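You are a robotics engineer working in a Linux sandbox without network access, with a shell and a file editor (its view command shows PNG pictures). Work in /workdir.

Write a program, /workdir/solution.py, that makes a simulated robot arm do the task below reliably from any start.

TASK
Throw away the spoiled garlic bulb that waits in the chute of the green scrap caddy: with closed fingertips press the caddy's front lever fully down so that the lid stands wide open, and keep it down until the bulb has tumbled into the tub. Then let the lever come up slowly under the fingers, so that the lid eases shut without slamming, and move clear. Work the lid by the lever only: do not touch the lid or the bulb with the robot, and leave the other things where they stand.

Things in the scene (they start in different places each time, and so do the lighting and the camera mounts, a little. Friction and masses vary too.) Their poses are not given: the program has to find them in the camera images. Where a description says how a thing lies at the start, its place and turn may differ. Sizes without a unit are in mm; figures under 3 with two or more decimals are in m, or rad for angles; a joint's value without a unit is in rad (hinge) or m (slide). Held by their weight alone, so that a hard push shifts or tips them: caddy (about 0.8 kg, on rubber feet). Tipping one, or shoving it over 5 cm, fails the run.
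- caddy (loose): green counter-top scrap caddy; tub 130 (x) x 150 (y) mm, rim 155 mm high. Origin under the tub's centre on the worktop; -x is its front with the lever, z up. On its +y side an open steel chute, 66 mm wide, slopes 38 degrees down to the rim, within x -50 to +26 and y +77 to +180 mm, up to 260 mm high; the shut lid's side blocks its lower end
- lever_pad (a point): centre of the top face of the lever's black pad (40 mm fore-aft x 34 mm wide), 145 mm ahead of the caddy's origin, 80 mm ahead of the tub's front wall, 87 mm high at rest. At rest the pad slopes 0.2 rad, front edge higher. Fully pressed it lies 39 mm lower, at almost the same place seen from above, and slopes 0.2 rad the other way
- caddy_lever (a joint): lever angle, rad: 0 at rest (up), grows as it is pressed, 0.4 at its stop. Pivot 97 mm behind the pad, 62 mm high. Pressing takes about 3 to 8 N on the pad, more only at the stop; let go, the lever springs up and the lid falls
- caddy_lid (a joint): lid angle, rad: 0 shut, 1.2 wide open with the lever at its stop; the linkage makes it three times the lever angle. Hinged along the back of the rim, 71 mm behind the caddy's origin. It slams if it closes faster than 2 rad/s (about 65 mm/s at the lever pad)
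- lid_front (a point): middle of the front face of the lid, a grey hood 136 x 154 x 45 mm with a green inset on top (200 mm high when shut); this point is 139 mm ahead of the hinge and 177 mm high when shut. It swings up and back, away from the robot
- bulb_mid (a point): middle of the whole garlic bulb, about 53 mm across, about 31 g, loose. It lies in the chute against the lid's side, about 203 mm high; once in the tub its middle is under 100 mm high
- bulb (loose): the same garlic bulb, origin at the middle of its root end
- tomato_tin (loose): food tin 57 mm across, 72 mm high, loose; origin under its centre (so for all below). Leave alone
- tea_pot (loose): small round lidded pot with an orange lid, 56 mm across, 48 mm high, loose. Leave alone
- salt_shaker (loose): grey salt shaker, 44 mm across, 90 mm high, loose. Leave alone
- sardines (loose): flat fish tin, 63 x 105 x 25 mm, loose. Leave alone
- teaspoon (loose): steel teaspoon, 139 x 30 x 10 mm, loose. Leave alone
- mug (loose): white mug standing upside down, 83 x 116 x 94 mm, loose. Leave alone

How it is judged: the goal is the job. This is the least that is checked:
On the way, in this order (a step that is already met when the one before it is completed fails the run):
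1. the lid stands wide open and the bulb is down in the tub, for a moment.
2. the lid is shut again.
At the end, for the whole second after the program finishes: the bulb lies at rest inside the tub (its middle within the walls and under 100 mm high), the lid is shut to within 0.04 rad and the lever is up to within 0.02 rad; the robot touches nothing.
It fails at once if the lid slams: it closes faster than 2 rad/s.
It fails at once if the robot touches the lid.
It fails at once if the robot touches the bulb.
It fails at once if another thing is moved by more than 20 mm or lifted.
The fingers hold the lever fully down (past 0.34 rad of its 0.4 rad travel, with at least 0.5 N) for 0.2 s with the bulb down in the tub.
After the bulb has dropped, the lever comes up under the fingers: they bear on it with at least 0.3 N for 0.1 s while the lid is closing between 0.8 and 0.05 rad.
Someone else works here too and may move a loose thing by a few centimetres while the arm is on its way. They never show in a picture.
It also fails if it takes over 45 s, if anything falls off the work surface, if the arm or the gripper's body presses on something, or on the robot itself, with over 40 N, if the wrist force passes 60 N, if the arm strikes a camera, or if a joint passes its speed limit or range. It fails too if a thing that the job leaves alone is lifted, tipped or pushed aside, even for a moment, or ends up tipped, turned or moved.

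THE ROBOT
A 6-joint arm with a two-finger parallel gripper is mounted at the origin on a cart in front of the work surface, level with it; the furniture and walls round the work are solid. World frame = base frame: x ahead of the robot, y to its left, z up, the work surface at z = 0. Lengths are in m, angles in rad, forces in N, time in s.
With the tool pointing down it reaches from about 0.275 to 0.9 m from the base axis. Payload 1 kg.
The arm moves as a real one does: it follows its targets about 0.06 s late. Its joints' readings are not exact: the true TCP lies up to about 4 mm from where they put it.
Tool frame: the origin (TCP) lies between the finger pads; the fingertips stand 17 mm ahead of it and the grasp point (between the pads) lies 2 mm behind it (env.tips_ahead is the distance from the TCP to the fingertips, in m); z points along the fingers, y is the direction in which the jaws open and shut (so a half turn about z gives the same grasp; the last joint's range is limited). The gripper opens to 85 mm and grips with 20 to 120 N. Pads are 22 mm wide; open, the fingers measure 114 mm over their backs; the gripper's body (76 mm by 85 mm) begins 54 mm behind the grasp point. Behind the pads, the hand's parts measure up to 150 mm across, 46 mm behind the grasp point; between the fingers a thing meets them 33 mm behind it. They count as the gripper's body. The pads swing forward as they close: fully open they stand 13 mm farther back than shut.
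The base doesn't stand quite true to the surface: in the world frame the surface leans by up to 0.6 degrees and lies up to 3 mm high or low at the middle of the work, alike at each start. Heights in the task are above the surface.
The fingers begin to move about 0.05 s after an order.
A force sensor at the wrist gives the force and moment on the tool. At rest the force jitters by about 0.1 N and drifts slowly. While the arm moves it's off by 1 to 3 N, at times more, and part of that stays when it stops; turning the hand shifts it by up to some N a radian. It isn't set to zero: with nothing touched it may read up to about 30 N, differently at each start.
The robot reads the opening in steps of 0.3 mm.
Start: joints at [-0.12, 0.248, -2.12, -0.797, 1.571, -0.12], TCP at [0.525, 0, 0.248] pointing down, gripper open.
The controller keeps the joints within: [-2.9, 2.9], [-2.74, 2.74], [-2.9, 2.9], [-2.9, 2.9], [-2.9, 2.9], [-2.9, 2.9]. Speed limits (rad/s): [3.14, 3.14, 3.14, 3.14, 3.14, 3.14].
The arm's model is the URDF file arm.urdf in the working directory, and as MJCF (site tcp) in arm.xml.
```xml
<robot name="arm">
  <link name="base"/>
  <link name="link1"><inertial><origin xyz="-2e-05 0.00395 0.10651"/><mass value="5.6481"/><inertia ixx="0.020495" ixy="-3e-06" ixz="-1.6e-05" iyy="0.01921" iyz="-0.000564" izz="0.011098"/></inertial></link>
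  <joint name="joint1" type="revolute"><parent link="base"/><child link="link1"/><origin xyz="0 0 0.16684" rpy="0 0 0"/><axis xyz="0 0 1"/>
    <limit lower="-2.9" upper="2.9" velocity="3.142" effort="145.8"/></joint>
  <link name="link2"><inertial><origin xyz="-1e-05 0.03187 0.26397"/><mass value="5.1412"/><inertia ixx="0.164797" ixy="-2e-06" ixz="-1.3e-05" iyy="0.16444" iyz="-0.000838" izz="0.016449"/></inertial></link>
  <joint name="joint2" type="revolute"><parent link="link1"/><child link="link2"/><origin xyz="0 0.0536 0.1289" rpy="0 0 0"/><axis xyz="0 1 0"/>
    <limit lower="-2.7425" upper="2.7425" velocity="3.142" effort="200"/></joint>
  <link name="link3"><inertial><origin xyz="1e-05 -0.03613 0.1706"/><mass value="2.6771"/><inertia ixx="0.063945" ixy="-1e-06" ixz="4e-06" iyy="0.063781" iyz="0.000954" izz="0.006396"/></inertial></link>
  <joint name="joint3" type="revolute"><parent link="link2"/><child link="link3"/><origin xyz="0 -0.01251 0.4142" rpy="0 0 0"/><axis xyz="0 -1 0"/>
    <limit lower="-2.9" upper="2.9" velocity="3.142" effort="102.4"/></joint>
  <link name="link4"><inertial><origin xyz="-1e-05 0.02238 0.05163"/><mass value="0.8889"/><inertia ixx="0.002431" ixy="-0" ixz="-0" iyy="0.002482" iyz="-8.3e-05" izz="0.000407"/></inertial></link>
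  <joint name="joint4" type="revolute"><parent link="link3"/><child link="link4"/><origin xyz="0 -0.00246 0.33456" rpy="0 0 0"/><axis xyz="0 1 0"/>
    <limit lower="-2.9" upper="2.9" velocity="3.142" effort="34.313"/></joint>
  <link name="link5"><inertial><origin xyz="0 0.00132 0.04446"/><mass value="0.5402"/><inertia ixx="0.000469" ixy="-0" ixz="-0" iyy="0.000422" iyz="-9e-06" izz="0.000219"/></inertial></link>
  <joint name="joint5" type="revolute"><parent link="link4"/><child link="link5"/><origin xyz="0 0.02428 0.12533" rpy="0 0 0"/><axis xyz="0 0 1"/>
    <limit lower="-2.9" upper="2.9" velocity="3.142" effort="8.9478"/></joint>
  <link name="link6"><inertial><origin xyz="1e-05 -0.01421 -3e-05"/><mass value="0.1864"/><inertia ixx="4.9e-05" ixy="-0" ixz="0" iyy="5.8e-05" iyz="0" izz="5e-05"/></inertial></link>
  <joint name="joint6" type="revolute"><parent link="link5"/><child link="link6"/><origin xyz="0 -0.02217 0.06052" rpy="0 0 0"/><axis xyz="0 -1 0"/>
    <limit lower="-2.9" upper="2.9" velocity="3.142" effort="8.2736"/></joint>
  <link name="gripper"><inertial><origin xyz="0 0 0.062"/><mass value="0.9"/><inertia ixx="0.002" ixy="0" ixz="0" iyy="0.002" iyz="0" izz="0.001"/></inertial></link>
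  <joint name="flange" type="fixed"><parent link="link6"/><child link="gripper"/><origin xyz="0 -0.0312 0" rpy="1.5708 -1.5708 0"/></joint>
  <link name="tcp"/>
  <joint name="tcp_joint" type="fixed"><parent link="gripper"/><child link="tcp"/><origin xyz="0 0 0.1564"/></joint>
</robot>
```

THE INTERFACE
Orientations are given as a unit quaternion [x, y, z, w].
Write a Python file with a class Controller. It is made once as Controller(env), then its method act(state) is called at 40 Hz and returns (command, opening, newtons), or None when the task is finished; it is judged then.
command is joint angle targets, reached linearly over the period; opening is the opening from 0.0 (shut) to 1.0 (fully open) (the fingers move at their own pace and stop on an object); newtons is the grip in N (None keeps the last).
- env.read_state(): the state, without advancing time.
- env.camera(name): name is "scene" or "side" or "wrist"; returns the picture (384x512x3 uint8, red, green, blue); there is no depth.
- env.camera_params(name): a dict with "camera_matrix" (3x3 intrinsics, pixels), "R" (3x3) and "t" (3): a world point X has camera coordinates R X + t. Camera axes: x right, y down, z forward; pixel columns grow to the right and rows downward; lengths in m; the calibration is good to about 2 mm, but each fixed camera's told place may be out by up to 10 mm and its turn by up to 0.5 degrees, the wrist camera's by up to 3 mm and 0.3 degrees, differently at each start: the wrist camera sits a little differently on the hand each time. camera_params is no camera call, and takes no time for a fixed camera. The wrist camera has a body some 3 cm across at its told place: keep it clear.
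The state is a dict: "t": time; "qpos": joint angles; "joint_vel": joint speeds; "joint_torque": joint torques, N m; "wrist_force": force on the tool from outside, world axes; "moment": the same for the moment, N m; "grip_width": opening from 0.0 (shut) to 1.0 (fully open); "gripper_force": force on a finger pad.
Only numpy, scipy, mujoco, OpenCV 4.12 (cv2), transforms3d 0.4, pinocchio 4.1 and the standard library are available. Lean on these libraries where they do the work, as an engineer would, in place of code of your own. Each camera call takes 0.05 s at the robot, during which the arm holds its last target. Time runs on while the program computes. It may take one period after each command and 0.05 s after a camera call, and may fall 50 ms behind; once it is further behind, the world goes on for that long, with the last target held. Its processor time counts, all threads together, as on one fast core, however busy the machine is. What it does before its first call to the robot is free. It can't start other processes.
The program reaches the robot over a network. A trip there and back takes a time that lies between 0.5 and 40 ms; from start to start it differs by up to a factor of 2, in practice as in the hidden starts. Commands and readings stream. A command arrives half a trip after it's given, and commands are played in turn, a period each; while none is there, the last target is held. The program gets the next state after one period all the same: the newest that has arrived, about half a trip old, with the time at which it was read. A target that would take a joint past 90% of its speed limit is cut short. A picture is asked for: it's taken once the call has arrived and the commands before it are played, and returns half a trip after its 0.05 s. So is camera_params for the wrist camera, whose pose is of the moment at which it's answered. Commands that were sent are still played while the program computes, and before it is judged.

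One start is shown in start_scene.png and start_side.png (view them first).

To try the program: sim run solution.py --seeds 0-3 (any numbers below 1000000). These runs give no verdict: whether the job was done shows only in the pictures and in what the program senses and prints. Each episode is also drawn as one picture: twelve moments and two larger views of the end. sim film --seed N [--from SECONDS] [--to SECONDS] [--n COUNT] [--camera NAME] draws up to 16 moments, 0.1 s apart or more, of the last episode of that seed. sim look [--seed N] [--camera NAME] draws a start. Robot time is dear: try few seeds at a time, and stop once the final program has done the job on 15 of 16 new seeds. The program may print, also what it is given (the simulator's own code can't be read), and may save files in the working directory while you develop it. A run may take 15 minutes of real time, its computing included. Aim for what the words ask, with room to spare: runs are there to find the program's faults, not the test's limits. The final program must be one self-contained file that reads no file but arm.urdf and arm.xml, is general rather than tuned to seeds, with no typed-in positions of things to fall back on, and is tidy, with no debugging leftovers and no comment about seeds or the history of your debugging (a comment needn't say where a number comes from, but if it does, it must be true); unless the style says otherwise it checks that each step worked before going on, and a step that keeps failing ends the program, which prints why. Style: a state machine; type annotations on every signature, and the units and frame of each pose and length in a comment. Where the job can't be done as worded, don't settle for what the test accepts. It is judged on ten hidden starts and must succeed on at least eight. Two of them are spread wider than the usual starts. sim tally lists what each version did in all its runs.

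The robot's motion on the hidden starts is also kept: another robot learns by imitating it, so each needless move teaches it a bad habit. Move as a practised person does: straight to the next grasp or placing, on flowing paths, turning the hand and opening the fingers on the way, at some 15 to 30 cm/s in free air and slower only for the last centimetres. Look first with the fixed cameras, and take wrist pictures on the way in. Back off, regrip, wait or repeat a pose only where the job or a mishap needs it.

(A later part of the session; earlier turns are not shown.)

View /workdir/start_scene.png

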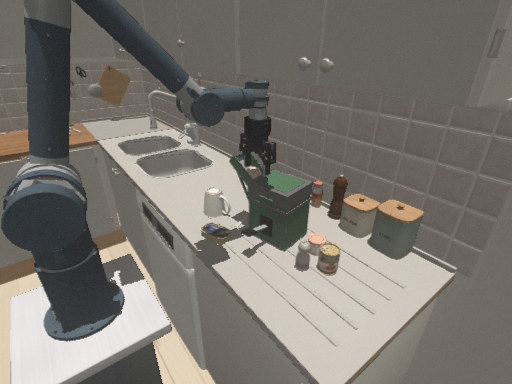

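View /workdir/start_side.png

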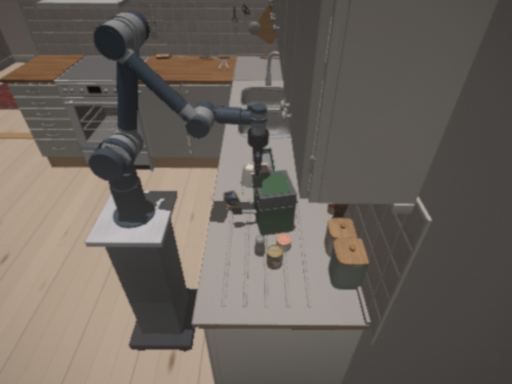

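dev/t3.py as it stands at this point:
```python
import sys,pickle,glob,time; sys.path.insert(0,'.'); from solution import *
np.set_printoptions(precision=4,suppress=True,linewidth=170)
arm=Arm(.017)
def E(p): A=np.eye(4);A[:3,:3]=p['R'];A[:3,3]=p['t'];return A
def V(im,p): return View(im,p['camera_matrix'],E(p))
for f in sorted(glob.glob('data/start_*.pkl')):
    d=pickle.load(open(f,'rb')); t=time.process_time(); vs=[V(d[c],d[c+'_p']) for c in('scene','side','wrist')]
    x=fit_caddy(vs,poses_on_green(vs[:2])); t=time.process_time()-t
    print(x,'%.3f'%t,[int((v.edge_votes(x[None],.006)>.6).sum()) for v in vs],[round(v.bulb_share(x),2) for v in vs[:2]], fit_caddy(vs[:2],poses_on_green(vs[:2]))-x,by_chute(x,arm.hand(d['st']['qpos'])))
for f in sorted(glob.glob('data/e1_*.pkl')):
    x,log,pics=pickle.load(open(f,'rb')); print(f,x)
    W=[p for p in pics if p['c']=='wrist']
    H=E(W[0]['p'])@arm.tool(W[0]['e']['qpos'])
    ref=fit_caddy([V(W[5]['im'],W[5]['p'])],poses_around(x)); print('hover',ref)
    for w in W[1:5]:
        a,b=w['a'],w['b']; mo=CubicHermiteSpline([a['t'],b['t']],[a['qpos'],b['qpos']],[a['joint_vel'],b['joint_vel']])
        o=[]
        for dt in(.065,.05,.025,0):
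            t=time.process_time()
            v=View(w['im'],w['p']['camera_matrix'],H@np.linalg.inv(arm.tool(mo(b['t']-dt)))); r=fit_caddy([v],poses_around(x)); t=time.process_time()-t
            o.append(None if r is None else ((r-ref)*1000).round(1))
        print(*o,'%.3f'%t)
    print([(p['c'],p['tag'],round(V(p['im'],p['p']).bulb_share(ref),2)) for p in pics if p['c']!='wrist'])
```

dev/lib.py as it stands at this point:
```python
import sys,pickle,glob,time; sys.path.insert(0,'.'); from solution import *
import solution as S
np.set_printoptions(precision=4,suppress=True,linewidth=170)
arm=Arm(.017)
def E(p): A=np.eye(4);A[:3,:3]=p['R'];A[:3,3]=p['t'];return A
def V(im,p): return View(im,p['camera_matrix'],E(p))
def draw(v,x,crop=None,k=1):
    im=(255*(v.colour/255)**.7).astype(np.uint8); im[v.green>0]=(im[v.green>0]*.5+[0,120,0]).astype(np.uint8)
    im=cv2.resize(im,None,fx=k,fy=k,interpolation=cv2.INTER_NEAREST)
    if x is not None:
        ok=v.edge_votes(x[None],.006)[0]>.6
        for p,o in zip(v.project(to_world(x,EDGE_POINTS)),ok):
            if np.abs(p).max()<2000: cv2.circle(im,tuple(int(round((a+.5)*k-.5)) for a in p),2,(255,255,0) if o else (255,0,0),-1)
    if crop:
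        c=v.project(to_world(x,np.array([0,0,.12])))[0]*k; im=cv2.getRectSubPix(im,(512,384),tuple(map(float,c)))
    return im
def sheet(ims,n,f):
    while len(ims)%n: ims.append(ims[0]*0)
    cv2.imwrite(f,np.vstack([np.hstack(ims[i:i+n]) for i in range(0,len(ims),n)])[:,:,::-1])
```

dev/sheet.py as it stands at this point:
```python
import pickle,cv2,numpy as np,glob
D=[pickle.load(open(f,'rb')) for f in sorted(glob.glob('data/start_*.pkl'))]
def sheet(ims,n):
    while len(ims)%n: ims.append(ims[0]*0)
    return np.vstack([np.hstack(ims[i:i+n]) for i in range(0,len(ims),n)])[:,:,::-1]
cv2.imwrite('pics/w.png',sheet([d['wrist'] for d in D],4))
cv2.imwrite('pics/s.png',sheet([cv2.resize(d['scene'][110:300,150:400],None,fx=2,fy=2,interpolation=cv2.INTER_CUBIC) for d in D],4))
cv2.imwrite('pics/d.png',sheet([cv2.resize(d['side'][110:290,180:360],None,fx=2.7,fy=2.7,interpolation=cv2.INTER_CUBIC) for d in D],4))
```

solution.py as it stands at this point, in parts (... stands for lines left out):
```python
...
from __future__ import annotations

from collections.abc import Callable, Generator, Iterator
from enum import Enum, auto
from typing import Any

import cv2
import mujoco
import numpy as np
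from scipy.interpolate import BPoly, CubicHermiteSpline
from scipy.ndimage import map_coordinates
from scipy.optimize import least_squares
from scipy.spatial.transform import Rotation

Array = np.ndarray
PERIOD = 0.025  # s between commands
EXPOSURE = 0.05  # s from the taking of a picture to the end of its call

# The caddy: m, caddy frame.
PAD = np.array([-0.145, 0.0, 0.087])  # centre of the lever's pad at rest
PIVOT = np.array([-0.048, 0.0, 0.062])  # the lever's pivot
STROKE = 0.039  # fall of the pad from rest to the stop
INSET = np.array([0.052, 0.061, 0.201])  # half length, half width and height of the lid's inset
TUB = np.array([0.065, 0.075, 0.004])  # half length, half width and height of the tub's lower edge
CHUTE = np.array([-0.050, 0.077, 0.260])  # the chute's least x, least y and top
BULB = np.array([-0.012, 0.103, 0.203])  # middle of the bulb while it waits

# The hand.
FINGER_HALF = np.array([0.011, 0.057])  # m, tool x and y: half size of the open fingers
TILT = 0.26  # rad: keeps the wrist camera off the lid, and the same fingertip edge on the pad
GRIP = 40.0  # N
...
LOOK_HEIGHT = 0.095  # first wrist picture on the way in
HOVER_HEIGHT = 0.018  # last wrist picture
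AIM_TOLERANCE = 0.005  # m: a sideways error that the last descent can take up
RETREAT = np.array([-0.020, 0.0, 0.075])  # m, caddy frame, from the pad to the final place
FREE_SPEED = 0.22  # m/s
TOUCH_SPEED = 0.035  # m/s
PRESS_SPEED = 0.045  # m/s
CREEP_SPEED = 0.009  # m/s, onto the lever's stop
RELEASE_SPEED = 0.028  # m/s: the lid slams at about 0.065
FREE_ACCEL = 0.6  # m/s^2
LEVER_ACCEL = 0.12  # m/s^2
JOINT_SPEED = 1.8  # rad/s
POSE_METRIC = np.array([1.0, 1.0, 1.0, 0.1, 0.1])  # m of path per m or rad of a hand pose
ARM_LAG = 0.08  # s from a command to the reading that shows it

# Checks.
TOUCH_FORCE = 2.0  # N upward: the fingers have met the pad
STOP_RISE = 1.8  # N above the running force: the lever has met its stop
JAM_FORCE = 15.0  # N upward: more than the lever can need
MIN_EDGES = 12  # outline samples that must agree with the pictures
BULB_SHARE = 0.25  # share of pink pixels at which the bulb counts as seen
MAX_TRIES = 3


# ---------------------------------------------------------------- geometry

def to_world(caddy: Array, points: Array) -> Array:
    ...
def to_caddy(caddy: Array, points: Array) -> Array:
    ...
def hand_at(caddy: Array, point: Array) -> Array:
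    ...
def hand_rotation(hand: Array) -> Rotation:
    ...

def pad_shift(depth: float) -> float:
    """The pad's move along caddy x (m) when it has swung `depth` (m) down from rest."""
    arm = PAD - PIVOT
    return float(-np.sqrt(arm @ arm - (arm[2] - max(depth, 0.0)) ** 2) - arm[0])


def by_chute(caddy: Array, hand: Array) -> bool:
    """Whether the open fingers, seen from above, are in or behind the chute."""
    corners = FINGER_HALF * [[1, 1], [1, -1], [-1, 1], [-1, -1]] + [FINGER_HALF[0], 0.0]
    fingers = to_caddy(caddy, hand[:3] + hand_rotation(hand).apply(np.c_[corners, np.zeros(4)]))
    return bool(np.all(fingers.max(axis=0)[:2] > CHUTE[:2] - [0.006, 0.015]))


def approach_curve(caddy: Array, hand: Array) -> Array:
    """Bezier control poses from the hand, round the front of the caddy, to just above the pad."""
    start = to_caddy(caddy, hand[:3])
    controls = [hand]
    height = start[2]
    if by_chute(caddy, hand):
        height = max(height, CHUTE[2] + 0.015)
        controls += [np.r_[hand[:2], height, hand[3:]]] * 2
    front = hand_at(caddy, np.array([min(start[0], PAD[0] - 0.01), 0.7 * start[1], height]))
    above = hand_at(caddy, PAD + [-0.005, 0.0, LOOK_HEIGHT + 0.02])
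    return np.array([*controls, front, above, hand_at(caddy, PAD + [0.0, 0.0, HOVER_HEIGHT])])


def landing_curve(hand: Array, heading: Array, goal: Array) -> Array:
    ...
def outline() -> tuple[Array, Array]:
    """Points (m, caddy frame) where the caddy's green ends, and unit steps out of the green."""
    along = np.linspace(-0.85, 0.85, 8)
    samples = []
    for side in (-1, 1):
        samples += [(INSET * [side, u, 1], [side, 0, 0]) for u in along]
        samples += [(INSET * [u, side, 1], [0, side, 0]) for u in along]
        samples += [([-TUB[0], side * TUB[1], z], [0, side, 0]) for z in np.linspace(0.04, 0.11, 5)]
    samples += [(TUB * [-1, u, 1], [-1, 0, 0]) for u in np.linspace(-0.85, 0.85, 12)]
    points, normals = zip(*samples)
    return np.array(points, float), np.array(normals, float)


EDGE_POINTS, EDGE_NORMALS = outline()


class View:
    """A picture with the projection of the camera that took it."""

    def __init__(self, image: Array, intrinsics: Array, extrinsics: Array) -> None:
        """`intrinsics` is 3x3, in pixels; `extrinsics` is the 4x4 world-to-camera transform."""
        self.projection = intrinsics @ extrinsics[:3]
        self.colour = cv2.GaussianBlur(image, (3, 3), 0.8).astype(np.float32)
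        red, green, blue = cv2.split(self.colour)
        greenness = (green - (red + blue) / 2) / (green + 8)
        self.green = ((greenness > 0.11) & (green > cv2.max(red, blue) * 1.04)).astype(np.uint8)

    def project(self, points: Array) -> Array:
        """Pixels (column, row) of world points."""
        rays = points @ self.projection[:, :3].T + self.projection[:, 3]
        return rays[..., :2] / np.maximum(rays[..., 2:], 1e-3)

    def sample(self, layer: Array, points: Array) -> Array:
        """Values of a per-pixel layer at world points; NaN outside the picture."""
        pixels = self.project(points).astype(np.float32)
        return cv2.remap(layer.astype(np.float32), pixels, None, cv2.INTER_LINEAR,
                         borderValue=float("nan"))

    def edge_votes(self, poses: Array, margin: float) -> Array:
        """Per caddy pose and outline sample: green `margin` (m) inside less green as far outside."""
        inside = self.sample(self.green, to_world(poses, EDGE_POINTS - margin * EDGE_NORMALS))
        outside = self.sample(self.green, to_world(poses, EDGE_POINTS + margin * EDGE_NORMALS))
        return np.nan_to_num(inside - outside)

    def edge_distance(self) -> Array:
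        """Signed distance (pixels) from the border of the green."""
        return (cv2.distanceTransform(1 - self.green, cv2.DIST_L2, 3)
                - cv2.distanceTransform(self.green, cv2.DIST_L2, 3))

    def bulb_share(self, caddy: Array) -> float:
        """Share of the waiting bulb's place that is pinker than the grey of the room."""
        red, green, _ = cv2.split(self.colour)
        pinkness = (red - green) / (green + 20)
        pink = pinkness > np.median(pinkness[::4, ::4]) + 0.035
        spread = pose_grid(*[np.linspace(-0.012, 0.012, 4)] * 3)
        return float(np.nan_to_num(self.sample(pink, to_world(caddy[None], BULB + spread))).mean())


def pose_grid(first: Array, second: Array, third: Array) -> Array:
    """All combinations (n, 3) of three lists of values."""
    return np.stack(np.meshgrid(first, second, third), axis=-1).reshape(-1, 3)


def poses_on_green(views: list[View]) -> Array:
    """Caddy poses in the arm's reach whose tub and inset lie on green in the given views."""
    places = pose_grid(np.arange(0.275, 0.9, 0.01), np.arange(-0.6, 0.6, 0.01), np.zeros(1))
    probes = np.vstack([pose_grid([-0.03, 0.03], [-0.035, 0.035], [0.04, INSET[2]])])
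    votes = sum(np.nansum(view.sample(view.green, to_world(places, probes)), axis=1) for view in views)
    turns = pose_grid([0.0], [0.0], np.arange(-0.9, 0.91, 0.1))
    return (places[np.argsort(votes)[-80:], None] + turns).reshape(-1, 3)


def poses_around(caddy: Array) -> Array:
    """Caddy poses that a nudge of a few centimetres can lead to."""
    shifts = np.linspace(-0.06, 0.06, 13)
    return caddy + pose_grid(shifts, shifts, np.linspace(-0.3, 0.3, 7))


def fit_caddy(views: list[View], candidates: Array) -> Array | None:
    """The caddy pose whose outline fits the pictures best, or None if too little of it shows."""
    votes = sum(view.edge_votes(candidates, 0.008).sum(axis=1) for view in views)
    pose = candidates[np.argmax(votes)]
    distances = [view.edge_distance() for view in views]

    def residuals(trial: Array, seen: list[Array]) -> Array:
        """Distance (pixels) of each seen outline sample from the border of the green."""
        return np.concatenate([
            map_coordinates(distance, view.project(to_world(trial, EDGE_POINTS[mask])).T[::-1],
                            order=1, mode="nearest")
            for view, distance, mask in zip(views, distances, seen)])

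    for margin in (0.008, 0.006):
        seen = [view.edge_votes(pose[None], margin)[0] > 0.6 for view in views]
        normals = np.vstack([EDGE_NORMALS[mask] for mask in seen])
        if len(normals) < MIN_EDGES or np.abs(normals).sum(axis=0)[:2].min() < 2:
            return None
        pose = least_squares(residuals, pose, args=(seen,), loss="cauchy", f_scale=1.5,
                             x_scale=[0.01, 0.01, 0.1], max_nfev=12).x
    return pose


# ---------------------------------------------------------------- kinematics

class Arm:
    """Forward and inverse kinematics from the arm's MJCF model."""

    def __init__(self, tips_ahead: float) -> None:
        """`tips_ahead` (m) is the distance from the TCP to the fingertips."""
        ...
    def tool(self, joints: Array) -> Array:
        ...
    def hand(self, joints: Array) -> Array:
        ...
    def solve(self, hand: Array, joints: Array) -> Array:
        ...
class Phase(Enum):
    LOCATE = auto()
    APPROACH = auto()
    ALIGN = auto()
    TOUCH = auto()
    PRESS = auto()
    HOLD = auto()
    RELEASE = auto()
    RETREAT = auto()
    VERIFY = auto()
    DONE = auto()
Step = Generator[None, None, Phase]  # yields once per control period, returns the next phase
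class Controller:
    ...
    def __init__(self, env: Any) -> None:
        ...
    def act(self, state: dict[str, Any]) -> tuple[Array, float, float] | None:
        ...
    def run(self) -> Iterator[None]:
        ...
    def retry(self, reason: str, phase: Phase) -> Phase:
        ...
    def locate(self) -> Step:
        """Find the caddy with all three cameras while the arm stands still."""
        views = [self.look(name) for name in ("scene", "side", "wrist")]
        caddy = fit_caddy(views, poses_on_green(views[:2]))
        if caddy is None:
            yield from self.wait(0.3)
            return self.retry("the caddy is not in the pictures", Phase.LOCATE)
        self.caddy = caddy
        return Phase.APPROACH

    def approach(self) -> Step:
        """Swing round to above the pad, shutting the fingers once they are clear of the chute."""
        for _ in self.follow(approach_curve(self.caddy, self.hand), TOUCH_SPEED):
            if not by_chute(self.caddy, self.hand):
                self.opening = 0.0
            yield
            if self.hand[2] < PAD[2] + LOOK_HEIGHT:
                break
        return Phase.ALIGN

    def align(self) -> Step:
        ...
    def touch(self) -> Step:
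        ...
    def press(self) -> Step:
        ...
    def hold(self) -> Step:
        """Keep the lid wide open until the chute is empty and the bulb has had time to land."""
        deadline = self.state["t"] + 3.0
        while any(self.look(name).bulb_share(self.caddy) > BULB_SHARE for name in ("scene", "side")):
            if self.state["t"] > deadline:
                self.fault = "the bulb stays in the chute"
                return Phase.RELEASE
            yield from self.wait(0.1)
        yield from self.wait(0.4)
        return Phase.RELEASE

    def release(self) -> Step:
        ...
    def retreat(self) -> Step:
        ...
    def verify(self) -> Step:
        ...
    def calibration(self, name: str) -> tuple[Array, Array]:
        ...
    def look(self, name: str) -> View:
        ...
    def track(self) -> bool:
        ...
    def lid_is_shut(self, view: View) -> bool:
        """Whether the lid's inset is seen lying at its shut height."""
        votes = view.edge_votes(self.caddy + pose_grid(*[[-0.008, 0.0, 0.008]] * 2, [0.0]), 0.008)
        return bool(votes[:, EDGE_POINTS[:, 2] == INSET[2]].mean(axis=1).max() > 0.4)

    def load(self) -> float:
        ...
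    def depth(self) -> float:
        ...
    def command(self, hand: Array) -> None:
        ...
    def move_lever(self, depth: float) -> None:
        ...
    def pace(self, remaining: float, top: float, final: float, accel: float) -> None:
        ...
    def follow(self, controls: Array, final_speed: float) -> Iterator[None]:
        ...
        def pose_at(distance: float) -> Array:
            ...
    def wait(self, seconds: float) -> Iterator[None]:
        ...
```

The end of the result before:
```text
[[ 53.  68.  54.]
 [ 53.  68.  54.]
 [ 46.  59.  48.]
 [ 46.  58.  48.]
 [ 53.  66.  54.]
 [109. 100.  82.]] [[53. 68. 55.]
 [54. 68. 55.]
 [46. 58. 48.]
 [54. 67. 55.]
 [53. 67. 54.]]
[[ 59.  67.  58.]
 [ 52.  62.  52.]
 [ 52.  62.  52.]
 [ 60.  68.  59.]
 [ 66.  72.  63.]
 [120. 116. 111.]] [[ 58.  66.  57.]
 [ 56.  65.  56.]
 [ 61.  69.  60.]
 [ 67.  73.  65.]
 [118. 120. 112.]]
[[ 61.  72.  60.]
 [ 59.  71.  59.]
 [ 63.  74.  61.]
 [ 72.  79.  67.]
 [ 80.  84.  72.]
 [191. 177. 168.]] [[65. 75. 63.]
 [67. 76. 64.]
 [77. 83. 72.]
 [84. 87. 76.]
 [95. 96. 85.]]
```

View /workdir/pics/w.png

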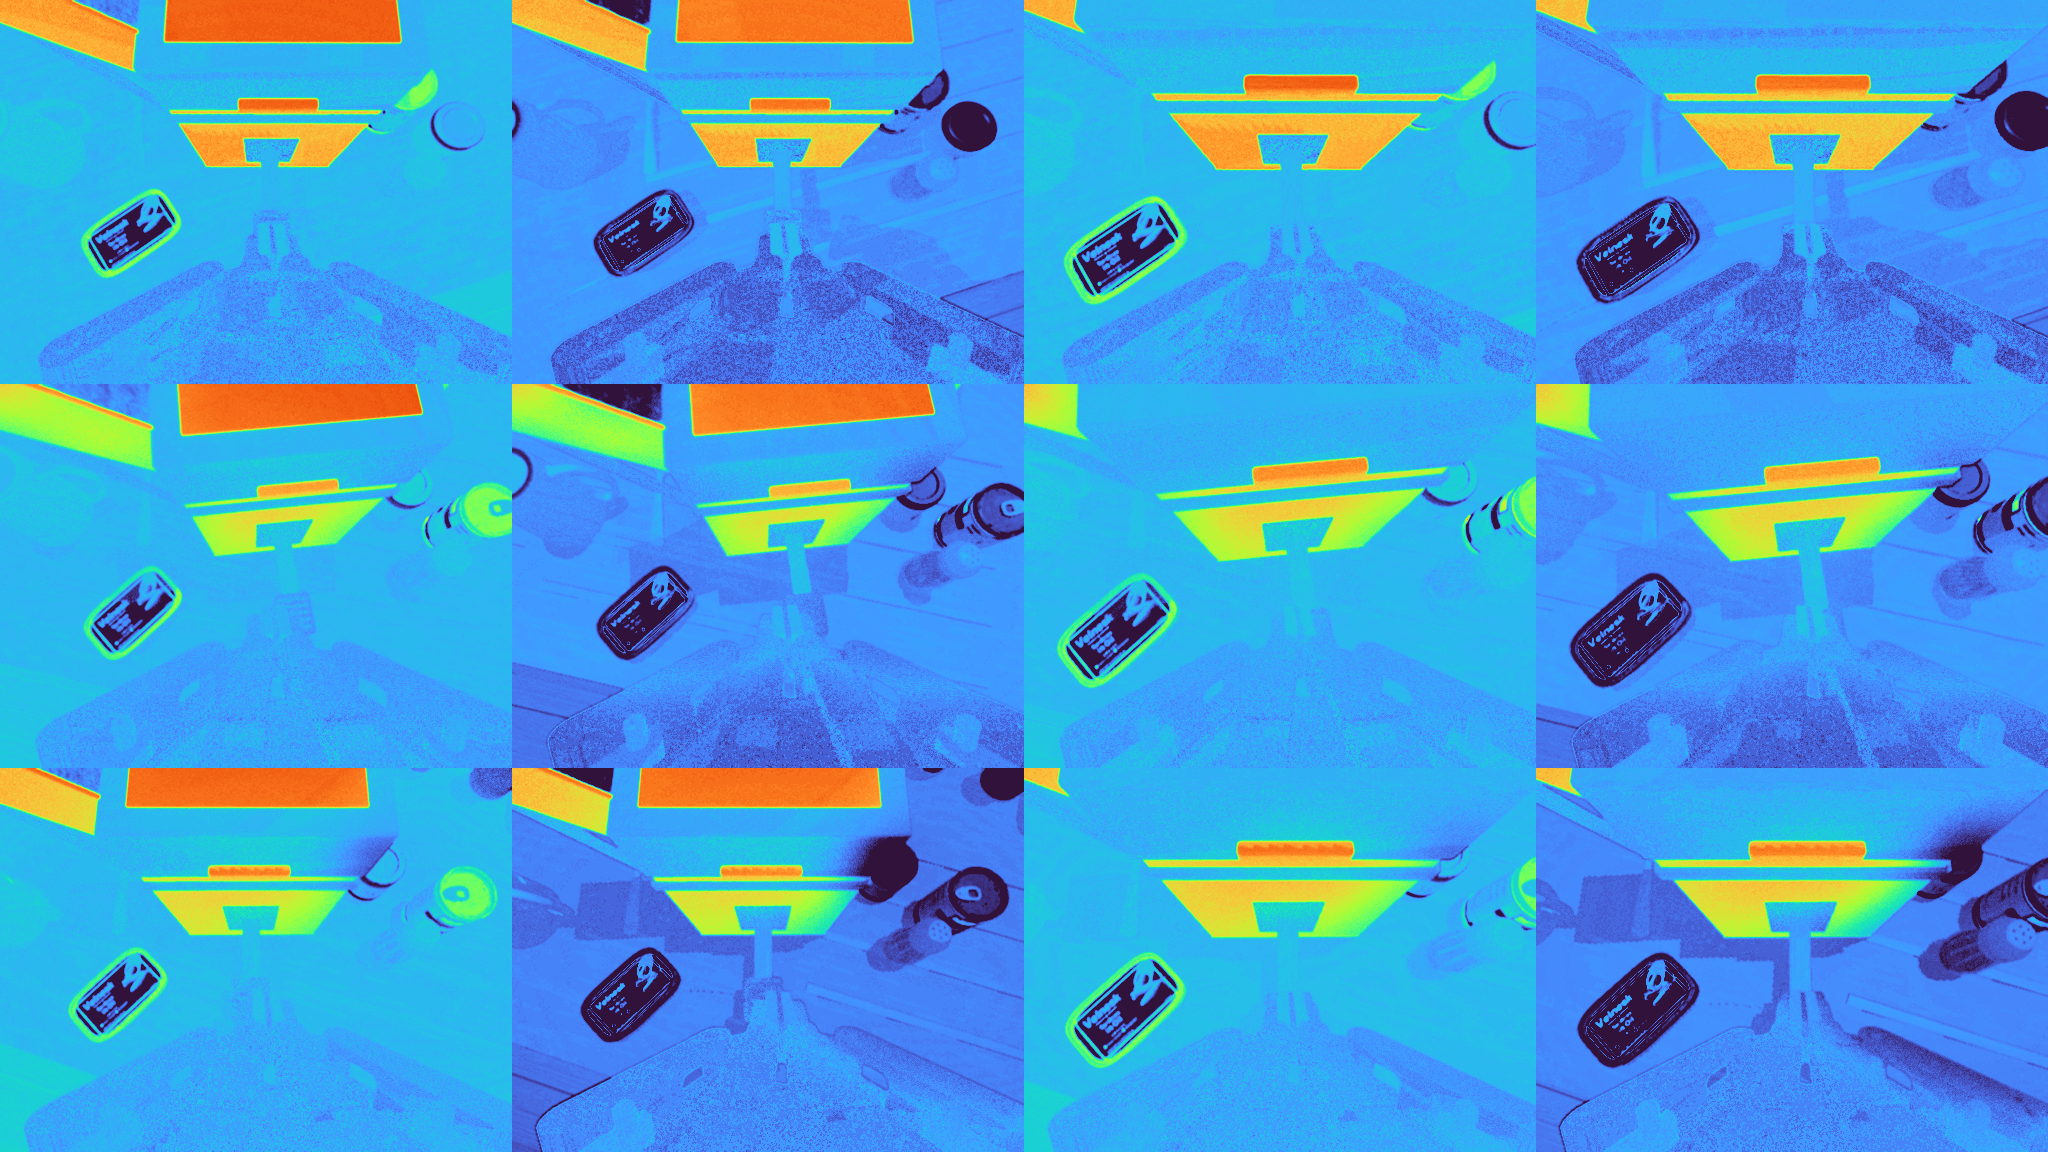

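```bash
cd /workdir; python - <<'E'
s=open('solution.py').read()
a=s.index('class View:'); b=s.index('# ---------------------------------------------------------------- kinematics')
s=s[:a]+'''class View:
    """A picture with the projection of the camera that took it."""

    def __init__(self, image: Array, intrinsics: Array, extrinsics: Array) -> None:
        """`intrinsics` is 3x3, in pixels; `extrinsics` is the 4x4 world-to-camera transform."""
        self.projection = intrinsics @ extrinsics[:3]
        self.colour = cv2.GaussianBlur(image.astype(np.float32), (5, 5), 0.9)
        red, green, blue = cv2.split(self.colour)
        self.green = np.clip((green - (red + blue) / 2) / (green + 8) / CADDY_GREEN, 0.0, 1.0)

    def project(self, points: Array) -> Array:
        """Pixels (column, row) of world points."""
        rays = points @ self.projection[:, :3].T + self.projection[:, 3]
        return rays[..., :2] / np.maximum(rays[..., 2:], 1e-3)

    def sample(self, layer: Array, points: Array) -> Array:
        """Values of a per-pixel layer at world points (m, n, 3); NaN outside the picture."""
        pixels = self.project(points).astype(np.float32)
        return cv2.remap(layer, pixels, None, cv2.INTER_LINEAR, borderValue=float("nan"))

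    def edge_votes(self, poses: Array) -> Array:
        """Per caddy pose and outline sample: how much greener it is just inside than just outside."""
        inside = self.sample(self.green, to_world(poses, EDGE_POINTS - 0.006 * EDGE_NORMALS))
        outside = self.sample(self.green, to_world(poses, EDGE_POINTS + 0.006 * EDGE_NORMALS))
        return np.nan_to_num(inside - outside)

    def edge_offsets(self, caddy: Array, reach: float) -> Array:
        """How far out (m) from each outline sample the green ends; NaN if not within `reach` (m)."""
        steps = np.arange(-reach - 0.003, reach + 0.0031, 0.0005)
        points = EDGE_POINTS + steps[:, None, None] * EDGE_NORMALS
        profiles = self.sample(self.green, to_world(caddy, points.reshape(-1, 3)).reshape(points.shape))
        drops = np.nan_to_num(convolve1d(profiles, np.repeat([-1.0, 0.0, 1.0], [6, 1, 6]) / 6, axis=0))[6:-6]
        best = drops.argmax(axis=0)
        found = (drops.max(axis=0) > MIN_CONTRAST) & (best > 0) & (best < len(drops) - 1)
        return np.where(found, steps[6:-6][best], np.nan)

    def bulb_share(self, caddy: Array) -> float:
        """Share of the waiting bulb's place that is pinker than the grey of the room."""
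        red, green, _ = cv2.split(self.colour)
        pinkness = (red - green) / (green + 20)
        spread = grid(*[np.linspace(-0.012, 0.012, 4)] * 3)
        samples = self.sample(pinkness, to_world(caddy[None], BULB + spread))
        return float(np.mean(samples > np.median(pinkness[::4, ::4]) + 0.035))


def grid(first: ArrayLike, second: ArrayLike, third: ArrayLike) -> Array:
    """All combinations (n, 3) of three lists of values."""
    return np.stack(np.meshgrid(first, second, third), axis=-1).reshape(-1, 3)


def poses_on_green(views: list[View]) -> Array:
    """Caddy poses in the arm's reach whose tub and inset lie on green in the given views."""
    places = grid(np.arange(0.275, 0.9, 0.01), np.arange(-0.6, 0.6, 0.01), [0.0])
    probes = grid([-0.03, 0.03], [-0.035, 0.035], [0.04, INSET[2]])
    votes = sum(np.nansum(view.sample(view.green, to_world(places, probes)), axis=1) for view in views)
    turns = grid([0.0], [0.0], np.arange(-0.9, 0.91, 0.1))
    return (places[np.argsort(votes)[-60:], None] + turns).reshape(-1, 3)


def poses_around(caddy: Array) -> Array:
    """Caddy poses that a nudge of a few centimetres can lead to."""
    shifts = np.linspace(-0.064, 0.064, 17)
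    return caddy + grid(shifts, shifts, np.linspace(-0.3, 0.3, 7))


def fit_caddy(views: list[View], candidates: Array) -> Array | None:
    """The caddy pose whose outline fits the pictures best, or None if too little of it shows."""
    pose = candidates[np.argmax(sum(view.edge_votes(candidates).sum(axis=1) for view in views))]
    # How far each outline sample moves outward per caddy-frame shift (m) and turn (rad).
    slopes = np.tile(np.c_[EDGE_NORMALS[:, :2], np.cross(EDGE_POINTS, EDGE_NORMALS)[:, 2]], (len(views), 1))
    for reach in (0.012, 0.010):
        offsets = np.concatenate([view.edge_offsets(pose, reach) for view in views])
        rows, offsets = slopes[np.isfinite(offsets)], offsets[np.isfinite(offsets)]
        if len(rows) < MIN_EDGES or np.abs(rows[:, :2]).sum(axis=0).min() < 3:
            return None
        step = least_squares(lambda x: rows @ x - offsets, np.zeros(3), jac=lambda x: rows.copy(),
                             loss="soft_l1", f_scale=0.001, x_scale="jac", max_nfev=15).x
        pose = np.r_[to_world(pose, np.r_[step[:2], 0.0])[0, :2], pose[2] + step[2]]
    return pose


'''+s[b:]
s=s.replace('from scipy.ndimage import map_coordinates','from scipy.ndimage import convolve1d').replace('import numpy as np\n','import numpy as np\nfrom numpy.typing import ArrayLike\n')
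s=s.replace("MIN_EDGES = 12","CADDY_GREEN = 0.2  # the caddy's excess of green over red and blue, as a share of its green\nMIN_CONTRAST = 0.13  # share of that excess that must end at an edge\nMIN_EDGES = 12")
s=s.replace('''("scene", "side", "wrist")]
        caddy = fit_caddy(views, poses_on_green(views[:2]))''','''FIXED_CAMERAS]
        caddy = fit_caddy(views, poses_on_green(views))''').replace('with all three cameras','with the fixed cameras')
s=s.replace('for name in ("scene", "side"))','for name in FIXED_CAMERAS)').replace("EXPOSURE =",'FIXED_CAMERAS = ("scene", "side")\nEXPOSURE =')
s=s.replace("pose_grid(*[[-0.008, 0.0, 0.008]] * 2, [0.0]), 0.008)","grid(*[[-0.008, 0.0, 0.008]] * 2, [0.0]))")
open('solution.py','w').write(s)
E
sed -i 's/im\[v.green>0\]=(im\[v.green>0\]\*.5+\[0,120,0\]).astype(np.uint8)//; s/ok=v.edge_votes(x\[None\],.006)\[0\]>.6/ok=np.isfinite(v.edge_offsets(x,.005))/' dev/lib.py
cat > dev/t3.py <<'E'
from lib import *
for f in sorted(glob.glob('data/start_*.pkl')):
    d=pickle.load(open(f,'rb')); t=time.process_time(); vs=[V(d[c],d[c+'_p']) for c in('scene','side')]
    x=fit_caddy(vs,poses_on_green(vs[:2])); t=time.process_time()-t
    w=fit_caddy([V(d['wrist'],d['wrist_p'])],poses_around(x))
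    print(x,'%.3f'%t,[round(v.bulb_share(x),2) for v in vs[:2]], None if w is None else w-x,by_chute(x,arm.hand(d['st']['qpos'])))
for f in sorted(glob.glob('data/e1_*.pkl')):
    x,log,pics=pickle.load(open(f,'rb')); print(f,x)
    W=[p for p in pics if p['c']=='wrist']
    H=E(W[0]['p'])@arm.tool(W[0]['e']['qpos'])
    ref=fit_caddy([V(W[5]['im'],W[5]['p'])],poses_around(x)); print('hover',ref)
    for w in W[1:5]:
        a,b=w['a'],w['b']; mo=CubicHermiteSpline([a['t'],b['t']],[a['qpos'],b['qpos']],[a['joint_vel'],b['joint_vel']])
        o=[]
        for dt in(.065,.05,.025,0):
            t=time.process_time()
            v=View(w['im'],w['p']['camera_matrix'],H@np.linalg.inv(arm.tool(mo(b['t']-dt)))); r=fit_caddy([v],poses_around(x)); t=time.process_time()-t
            o.append(None if r is None else ((r-ref)*1000).round(1))
            if dt==.05: v5,r5=v,r
        print(*o,'%.3f'%t)
        # green runs along a fore-aft line at the handle's height, and across it
        for z,y in((.165,.012),):
            xs=np.arange(-.11,-.05,.00025); g=v5.sample(v5.green,to_world(r5[None],np.c_[xs,xs*0+y,xs*0+z]))[0]>.5
            ys=np.arange(-.05,.05,.00025); h=v5.sample(v5.green,to_world(r5[None],np.c_[ys*0-.073,ys,ys*0+z]))[0]>.5
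            xs2=np.arange(-.11,-.05,.00025); g2=v5.sample(v5.green,to_world(r5[None],np.c_[xs,xs*0+.04,xs*0+.14]))[0]>.5
            print('      cam',to_caddy(r5,-np.linalg.solve(v5.projection[:,:3],v5.projection[:,3])),'handle x',xs[1:][g[1:]!=g[:-1]],'y',ys[1:][h[1:]!=h[:-1]],'band',xs[1:][g2[1:]!=g2[:-1]])
    print([(p['c'],p['tag'],round(V(p['im'],p['p']).bulb_share(ref),2)) for p in pics if p['c']!='wrist'])
E
export OMP_NUM_THREADS=1 OPENBLAS_NUM_THREADS=1; python dev/t3.py
```

```text
[0.5959 0.1815 0.2643] 0.041 [0.77, 0.0] [-0.0063  0.0029  0.0528] False
[ 0.5811 -0.0719 -0.2531] 0.035 [0.83, 0.86] [-0.0006 -0.0081 -0.0395] True
[ 0.6288 -0.0962 -0.3623] 0.034 [0.75, 0.83] [ 0.0147 -0.038   0.0143] False
[ 0.5758 -0.0793  0.0508] 0.036 [0.61, 0.97] [-0.0037  0.0031  0.0034] True
[ 0.6042 -0.0936 -0.3004] 0.036 [0.86, 0.86] [ 0.0061  0.0025 -0.0048] False
[ 0.5745  0.0891 -0.1471] 0.034 [0.75, 0.84] [ 0.0061 -0.0097 -0.0108] False
[ 0.5944 -0.104  -0.073 ] 0.035 [0.89, 0.97] [-0.0074 -0.011  -0.0178] False
[ 0.553   0.1605 -0.2207] 0.037 [0.84, 0.55] [ 0.0055 -0.0063 -0.0121] False
[0.6031 0.1363 0.1032] 0.033 [0.66, 0.56] [-0.0074  0.0076  0.0953] False
[ 0.5776 -0.1612  0.284 ] 0.036 [0.58, 0.97] [ 0.0049 -0.0044 -0.0623] True
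data/e1_0.581_-0.080.pkl [ 0.5806 -0.08   -0.2975]
hover [ 0.5807 -0.0813 -0.2965]
[0.3 2.1 3.2] [ 0.   0.3 -4.4] [ -0.4  -2.3 -13.7] [ -3.1  -3.7 -17.8] 0.026
      cam [-0.124   0.0486  0.3997] handle x [-0.0777 -0.066 ] y [-0.0257  0.0243] band [-0.084  -0.0695]
[-0.1  1.8  0.1] [ 0.5  0.4 -0.3] [ 1.1 -1.5 -5.9] [-2.7 -3.9 -3.4] 0.023
      cam [-0.1508  0.0266  0.368 ] handle x [-0.0862 -0.079  -0.0745 -0.0657] y [-0.0262  0.0253] band [-0.096  -0.0702]
[-0.3  0.8  0.6] [-0.8  0.7  1.9] [-2.6 -4.   7.3] [-4.4 -5.1  9.1] 0.026
      cam [-0.1521  0.013   0.3157] handle x [-0.109  -0.1065 -0.0917 -0.0825 -0.076  -0.0655] y [-0.0245  0.0243] band [-0.102  -0.0707 -0.063  -0.0607]
[ 0.3  0.6 -2. ] [ 0.2  0.6 -2. ] [ 0.2  0.6 -0.7] [ 0.1  0.4 -1.7] 0.023
      cam [-0.1384  0.0089  0.2725] handle x [-0.1087 -0.1067 -0.0937 -0.0845 -0.078  -0.066 ] y [-0.025   0.0243] band [-0.1017 -0.072  -0.064  -0.0605]
[('scene', '', 0.78), ('side', '', 0.81), ('scene', 'hover', 0.78), ('side', 'hover', 0.81), ('scene', 'hold', 0.0), ('scene', 'hold', 0.0), ('scene', 'hold', 0.0), ('side', 'hold', 0.0), ('scene', 'up', 0.0)]
data/e1_0.582_-0.166.pkl [ 0.5818 -0.1655  0.2108]
hover None
Traceback (most recent call last):
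  File "/workdir/dev/t3.py", line 18, in <module>
    o.append(None if r is None else ((r-ref)*1000).round(1))
                                      ~^~~~
TypeError: unsupported operand type(s) for -: 'float' and 'NoneType'
```

```bash
cd /workdir; python - <<'E'
s=open('solution.py').read()
s=s.replace("CHUTE = np","HANDLE = np.array([-0.068, 0.0245, 0.169])  # root, half width and top of the lid's green handle\nCHUTE = np")
s=s.replace('''np.linspace(0.04, 0.11, 5)]
''','''np.linspace(0.03, 0.10, 5)]
        samples += [(HANDLE * [1, side, 1] - [d, 0, d], [0, side, 0]) for d in (0.002, 0.003, 0.004)]
    samples += [(HANDLE * [1, u, 1], [1, 0, 0]) for u in along]
''')
open('solution.py','w').write(s)
E
cat > dev/t6.py <<'E'
from lib import *
ims=[]; rng=np.random.default_rng(0)
for f in sorted(glob.glob('data/e1_*.pkl')):
    x,log,pics=pickle.load(open(f,'rb')); W=[p for p in pics if p['c']=='wrist']
    H=E(W[0]['p'])@arm.tool(W[0]['e']['qpos'])
    for w in (W[1],W[2],W[3],W[5]):
        a,b=w['a'],w['b']; mo=CubicHermiteSpline([a['t'],b['t']],[a['qpos'],b['qpos']],[a['joint_vel'],b['joint_vel']])
        v=View(w['im'],w['p']['camera_matrix'],H@np.linalg.inv(arm.tool(mo(b['t']-.05))))
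        c=poses_around(x); c0=c[v.edge_votes(c).sum(1).argmax()]
        r=fit_caddy([v],c); ims.append(draw(v,c0 if r is None else r))
        R=[fit_caddy([v],poses_around(r+rng.uniform(-1,1,3)*[.05,.05,.2])) for _ in range(20)] if r is not None else []
        print(c0,r,sum(q is None for q in R),np.abs([q-r for q in R if q is not None]).max(0) if R else '')
sheet(ims,4,'pics/w.png')
E
python dev/t6.py
```

View /workdir/pics/w.png

```text
[ 0.5806 -0.08   -0.2975] [ 0.5814 -0.0812 -0.2952] 0 [0.0002 0.0001 0.0036]
[ 0.5806 -0.08   -0.2975] [ 0.5812 -0.0812 -0.2955] 0 [0.0002 0.0003 0.0034]
[ 0.5806 -0.08   -0.2975] [ 0.5798 -0.0808 -0.2955] 0 [0.0001 0.0003 0.0029]
[ 0.5806 -0.08   -0.2975] [ 0.5804 -0.0808 -0.2955] 0 [0.0002 0.0002 0.0022]
[ 0.5818 -0.1655  0.3108] [ 0.5793 -0.1657  0.3065] 0 [0.0001 0.0001 0.0043]
[ 0.5818 -0.1655  0.3108] [ 0.5795 -0.1654  0.3173] 0 [0.0002 0.0001 0.003 ]
[ 0.5818 -0.1655  0.3108] [ 0.5793 -0.1645  0.3089] 0 [0.0002 0.0004 0.006 ]
[ 0.5818 -0.1655  0.3108] [ 0.5795 -0.1636  0.3146] 0 [0.0002 0.0004 0.0036]
[0.5903 0.1846 0.3045] [0.5905 0.1862 0.3137] 0 [0.0001 0.0002 0.0045]
[0.5903 0.1846 0.3045] [0.5904 0.1865 0.3023] 0 [0.0001 0.0002 0.0057]
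[0.5903 0.1846 0.3045] [0.5899 0.1864 0.3041] 0 [0.0003 0.0003 0.003 ]
[0.5903 0.1846 0.3045] [0.5902 0.1866 0.3059] 0 [0.0003 0.0008 0.0046]
```

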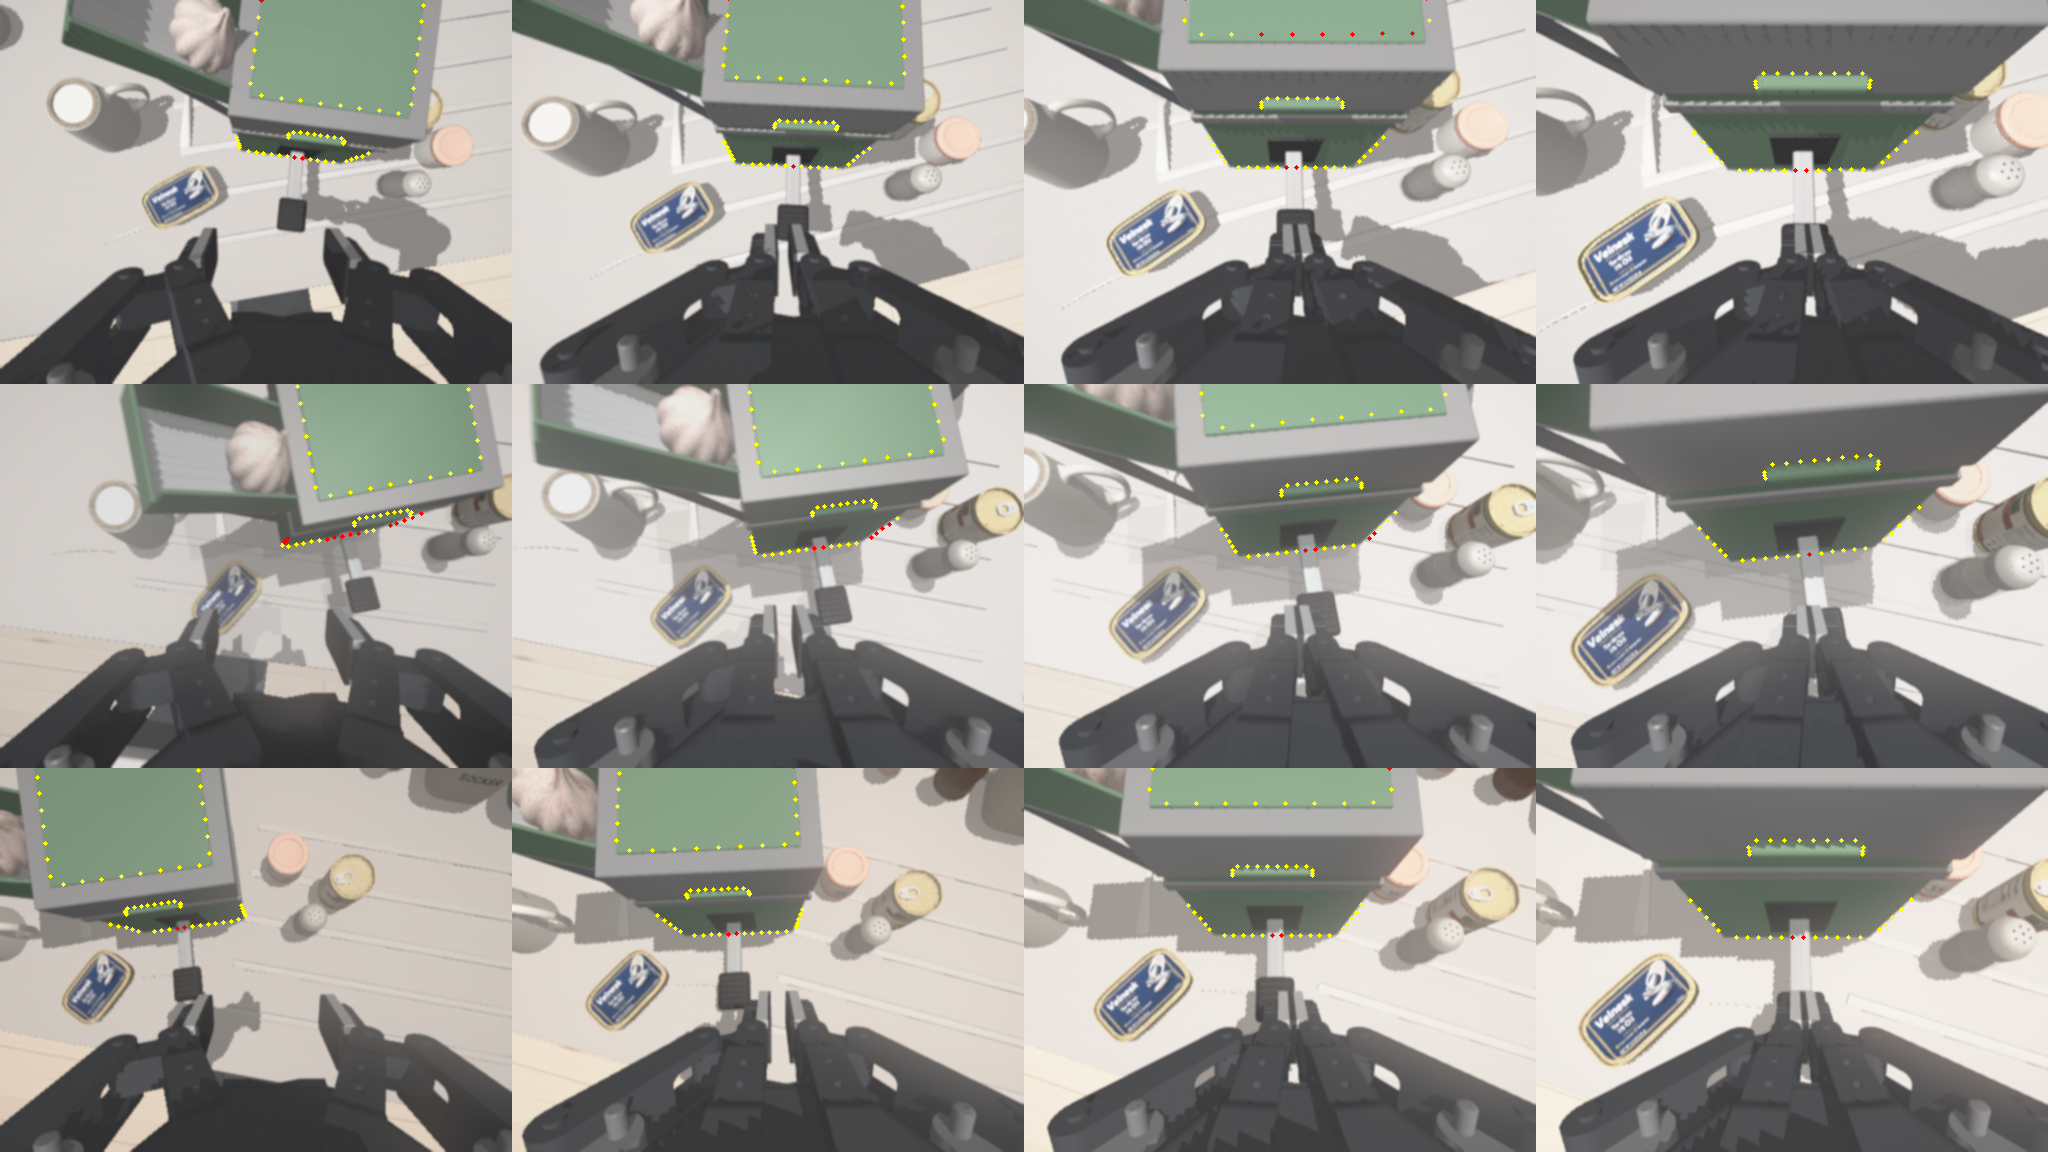

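```bash
cd /workdir; sed -i 's/INSET = np.array(\[0.052, 0.061, 0.201\])/INSET = np.array([0.053, 0.062, 0.200])/' solution.py
python - <<'E'
s=open('/workdir/solution.py').read()
s=s.replace('''def by_chute(caddy: Array, hand: Array) -> bool:
    """Whether the open fingers, seen from above, are in or behind the chute."""''','''def by_chute(caddy: Array, hand: Array, margin: float) -> bool:
    """Whether the open fingers, seen from above, are in, behind or within `margin` (m) of the chute."""''')
s=s.replace("CHUTE[:2] - [0.006, 0.015]","CHUTE[:2] - [margin, margin + 0.01]").replace("if by_chute(caddy, hand):","if by_chute(caddy, hand, 0.008):").replace("by_chute(self.caddy, self.hand)","by_chute(self.caddy, self.hand, 0.02)")
open('/workdir/solution.py','w').write(s)
E
cat > dev/clear.py <<'E'
from lib import *
q0=pickle.load(open('data/start_00.pkl','rb'))['st']['qpos']
class Env:
    tips_ahead=.017
    def read_state(s): return dict(qpos=q0,t=0)
    def camera_params(s,n): return dict(camera_matrix=np.eye(3),R=np.eye(3),t=np.zeros(3))
def box(P,lo,hi): return np.linalg.norm(np.maximum(np.maximum(lo-P,P-hi),0),axis=1)
def handpts(o):
    z=.017-.013*o; h=.0425*o
    return np.vstack([grid([-.011,0,.011],[-h-.0145,-h,h,h+.0145],z-np.array([0,.015,.03])),grid([-.02,.02],[-.075,-.04,0,.04,.075],[-.048]),grid([-.038,.038],[-.042,0,.042],[-.056,-.1,-.15]),grid([.05,.08],[-.023,.008],[-.109,-.139])])
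def dist(P):
    lid=box(P,np.array([-.076,-.077,0]),np.array([.071,.077,.2])).min()
    c,s=np.cos(.663),np.sin(.663); y,z=P[:,1]-.077,P[:,2]-.155
    Q=np.c_[P[:,0],c*y+s*z,-s*y+c*z]
    ch=min(box(Q,np.array([-.05,.02,0]),np.array([-.045,.131,.031])).min(),box(Q,np.array([.021,.02,0]),np.array([.026,.131,.031])).min(),box(Q,np.array([-.05,.126,0]),np.array([.026,.131,.031])).min())
    return np.array([lid,ch,(np.linalg.norm(P-BULB,axis=1)-.03).min()])
rng=np.random.default_rng(1); out=[]
for i in range(400):
    x=np.array([rng.uniform(.53,.66),rng.uniform(-.25,.25),rng.uniform(-.55,.55)])
    c=Controller(Env()); c.caddy=x+rng.uniform(-1,1,3)*[.008,.01,.06]
    def tr(): c.caddy=x; return True
    c.track=tr; o=1; D=[];Q=[];Hs=[]
    def g():
        yield from c.approach(); yield from c.align()
    hist=[(q0,1.)]*3
    for _ in g():
        hist.append((c.joints,c.opening)); q,op=hist[-4]; o=max(op,o-.036); T=arm.tool(q); D.append(dist(to_caddy(x,handpts(o)@T[:3,:3].T+T[:3,3]))); Q.append(c.joints); Hs.append(c.hand)
    D=np.array(D);Q=np.array(Q); c.move_lever(.02);c.move_lever(.04); arm.tool(c.joints); j4=arm.data.xpos[4]
    out.append(np.r_[x,D[0]*1000,D.min(0)*1000,len(Q)*.025,o,np.abs(np.diff(Q,axis=0)).max()*40,min(Q[:,2].min(),c.joints[2]),c.joints[3],np.hypot(*j4[:2]),j4[2]])
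out=np.array(out); np.set_printoptions(precision=2)
print(out.min(0));print(out.max(0));print(out.mean(0))
bad=out[((out[:,6:9]<np.minimum(out[:,3:6]-1.5,20)).any(1))]; print(len(bad)); print(bad[np.argsort(bad[:,6:9].min(1))][:25,:10])
E
python dev/clear.py
```

```text
[ 0.53 -0.25 -0.55 40.09  0.    7.48 21.27  0.    7.48  1.03  0.    0.67 -2.79 -2.54  0.16  0.22]
[  0.66   0.25   0.55 145.2  271.72 271.55  40.47  73.69  91.6    2.35   0.     1.8   -2.24  -1.47   0.38   0.26]
[ 0.59 -0.   -0.01 59.38 91.14 99.93 37.74 50.15 65.75  1.49  0.    1.32 -2.51 -2.03  0.25  0.23]
6
[[  0.55  -0.23  -0.07  98.01   1.68  46.84  40.43   0.    46.84   1.95]
 [  0.54  -0.23   0.47  88.24  24.59  66.03  33.31   2.84  41.16   2.25]
 [  0.55  -0.24   0.52  96.22  30.25  76.24  40.47   5.82  42.72   2.35]
 [  0.54  -0.15   0.54  40.32  19.08  19.02  29.53   7.22  19.02   1.98]
 [  0.53  -0.16   0.19  45.67  13.98   8.    40.42  12.27   8.     1.93]
 [  0.62  -0.24   0.43 128.89  19.76  73.65  40.42  16.79  63.48   2.18]]
```

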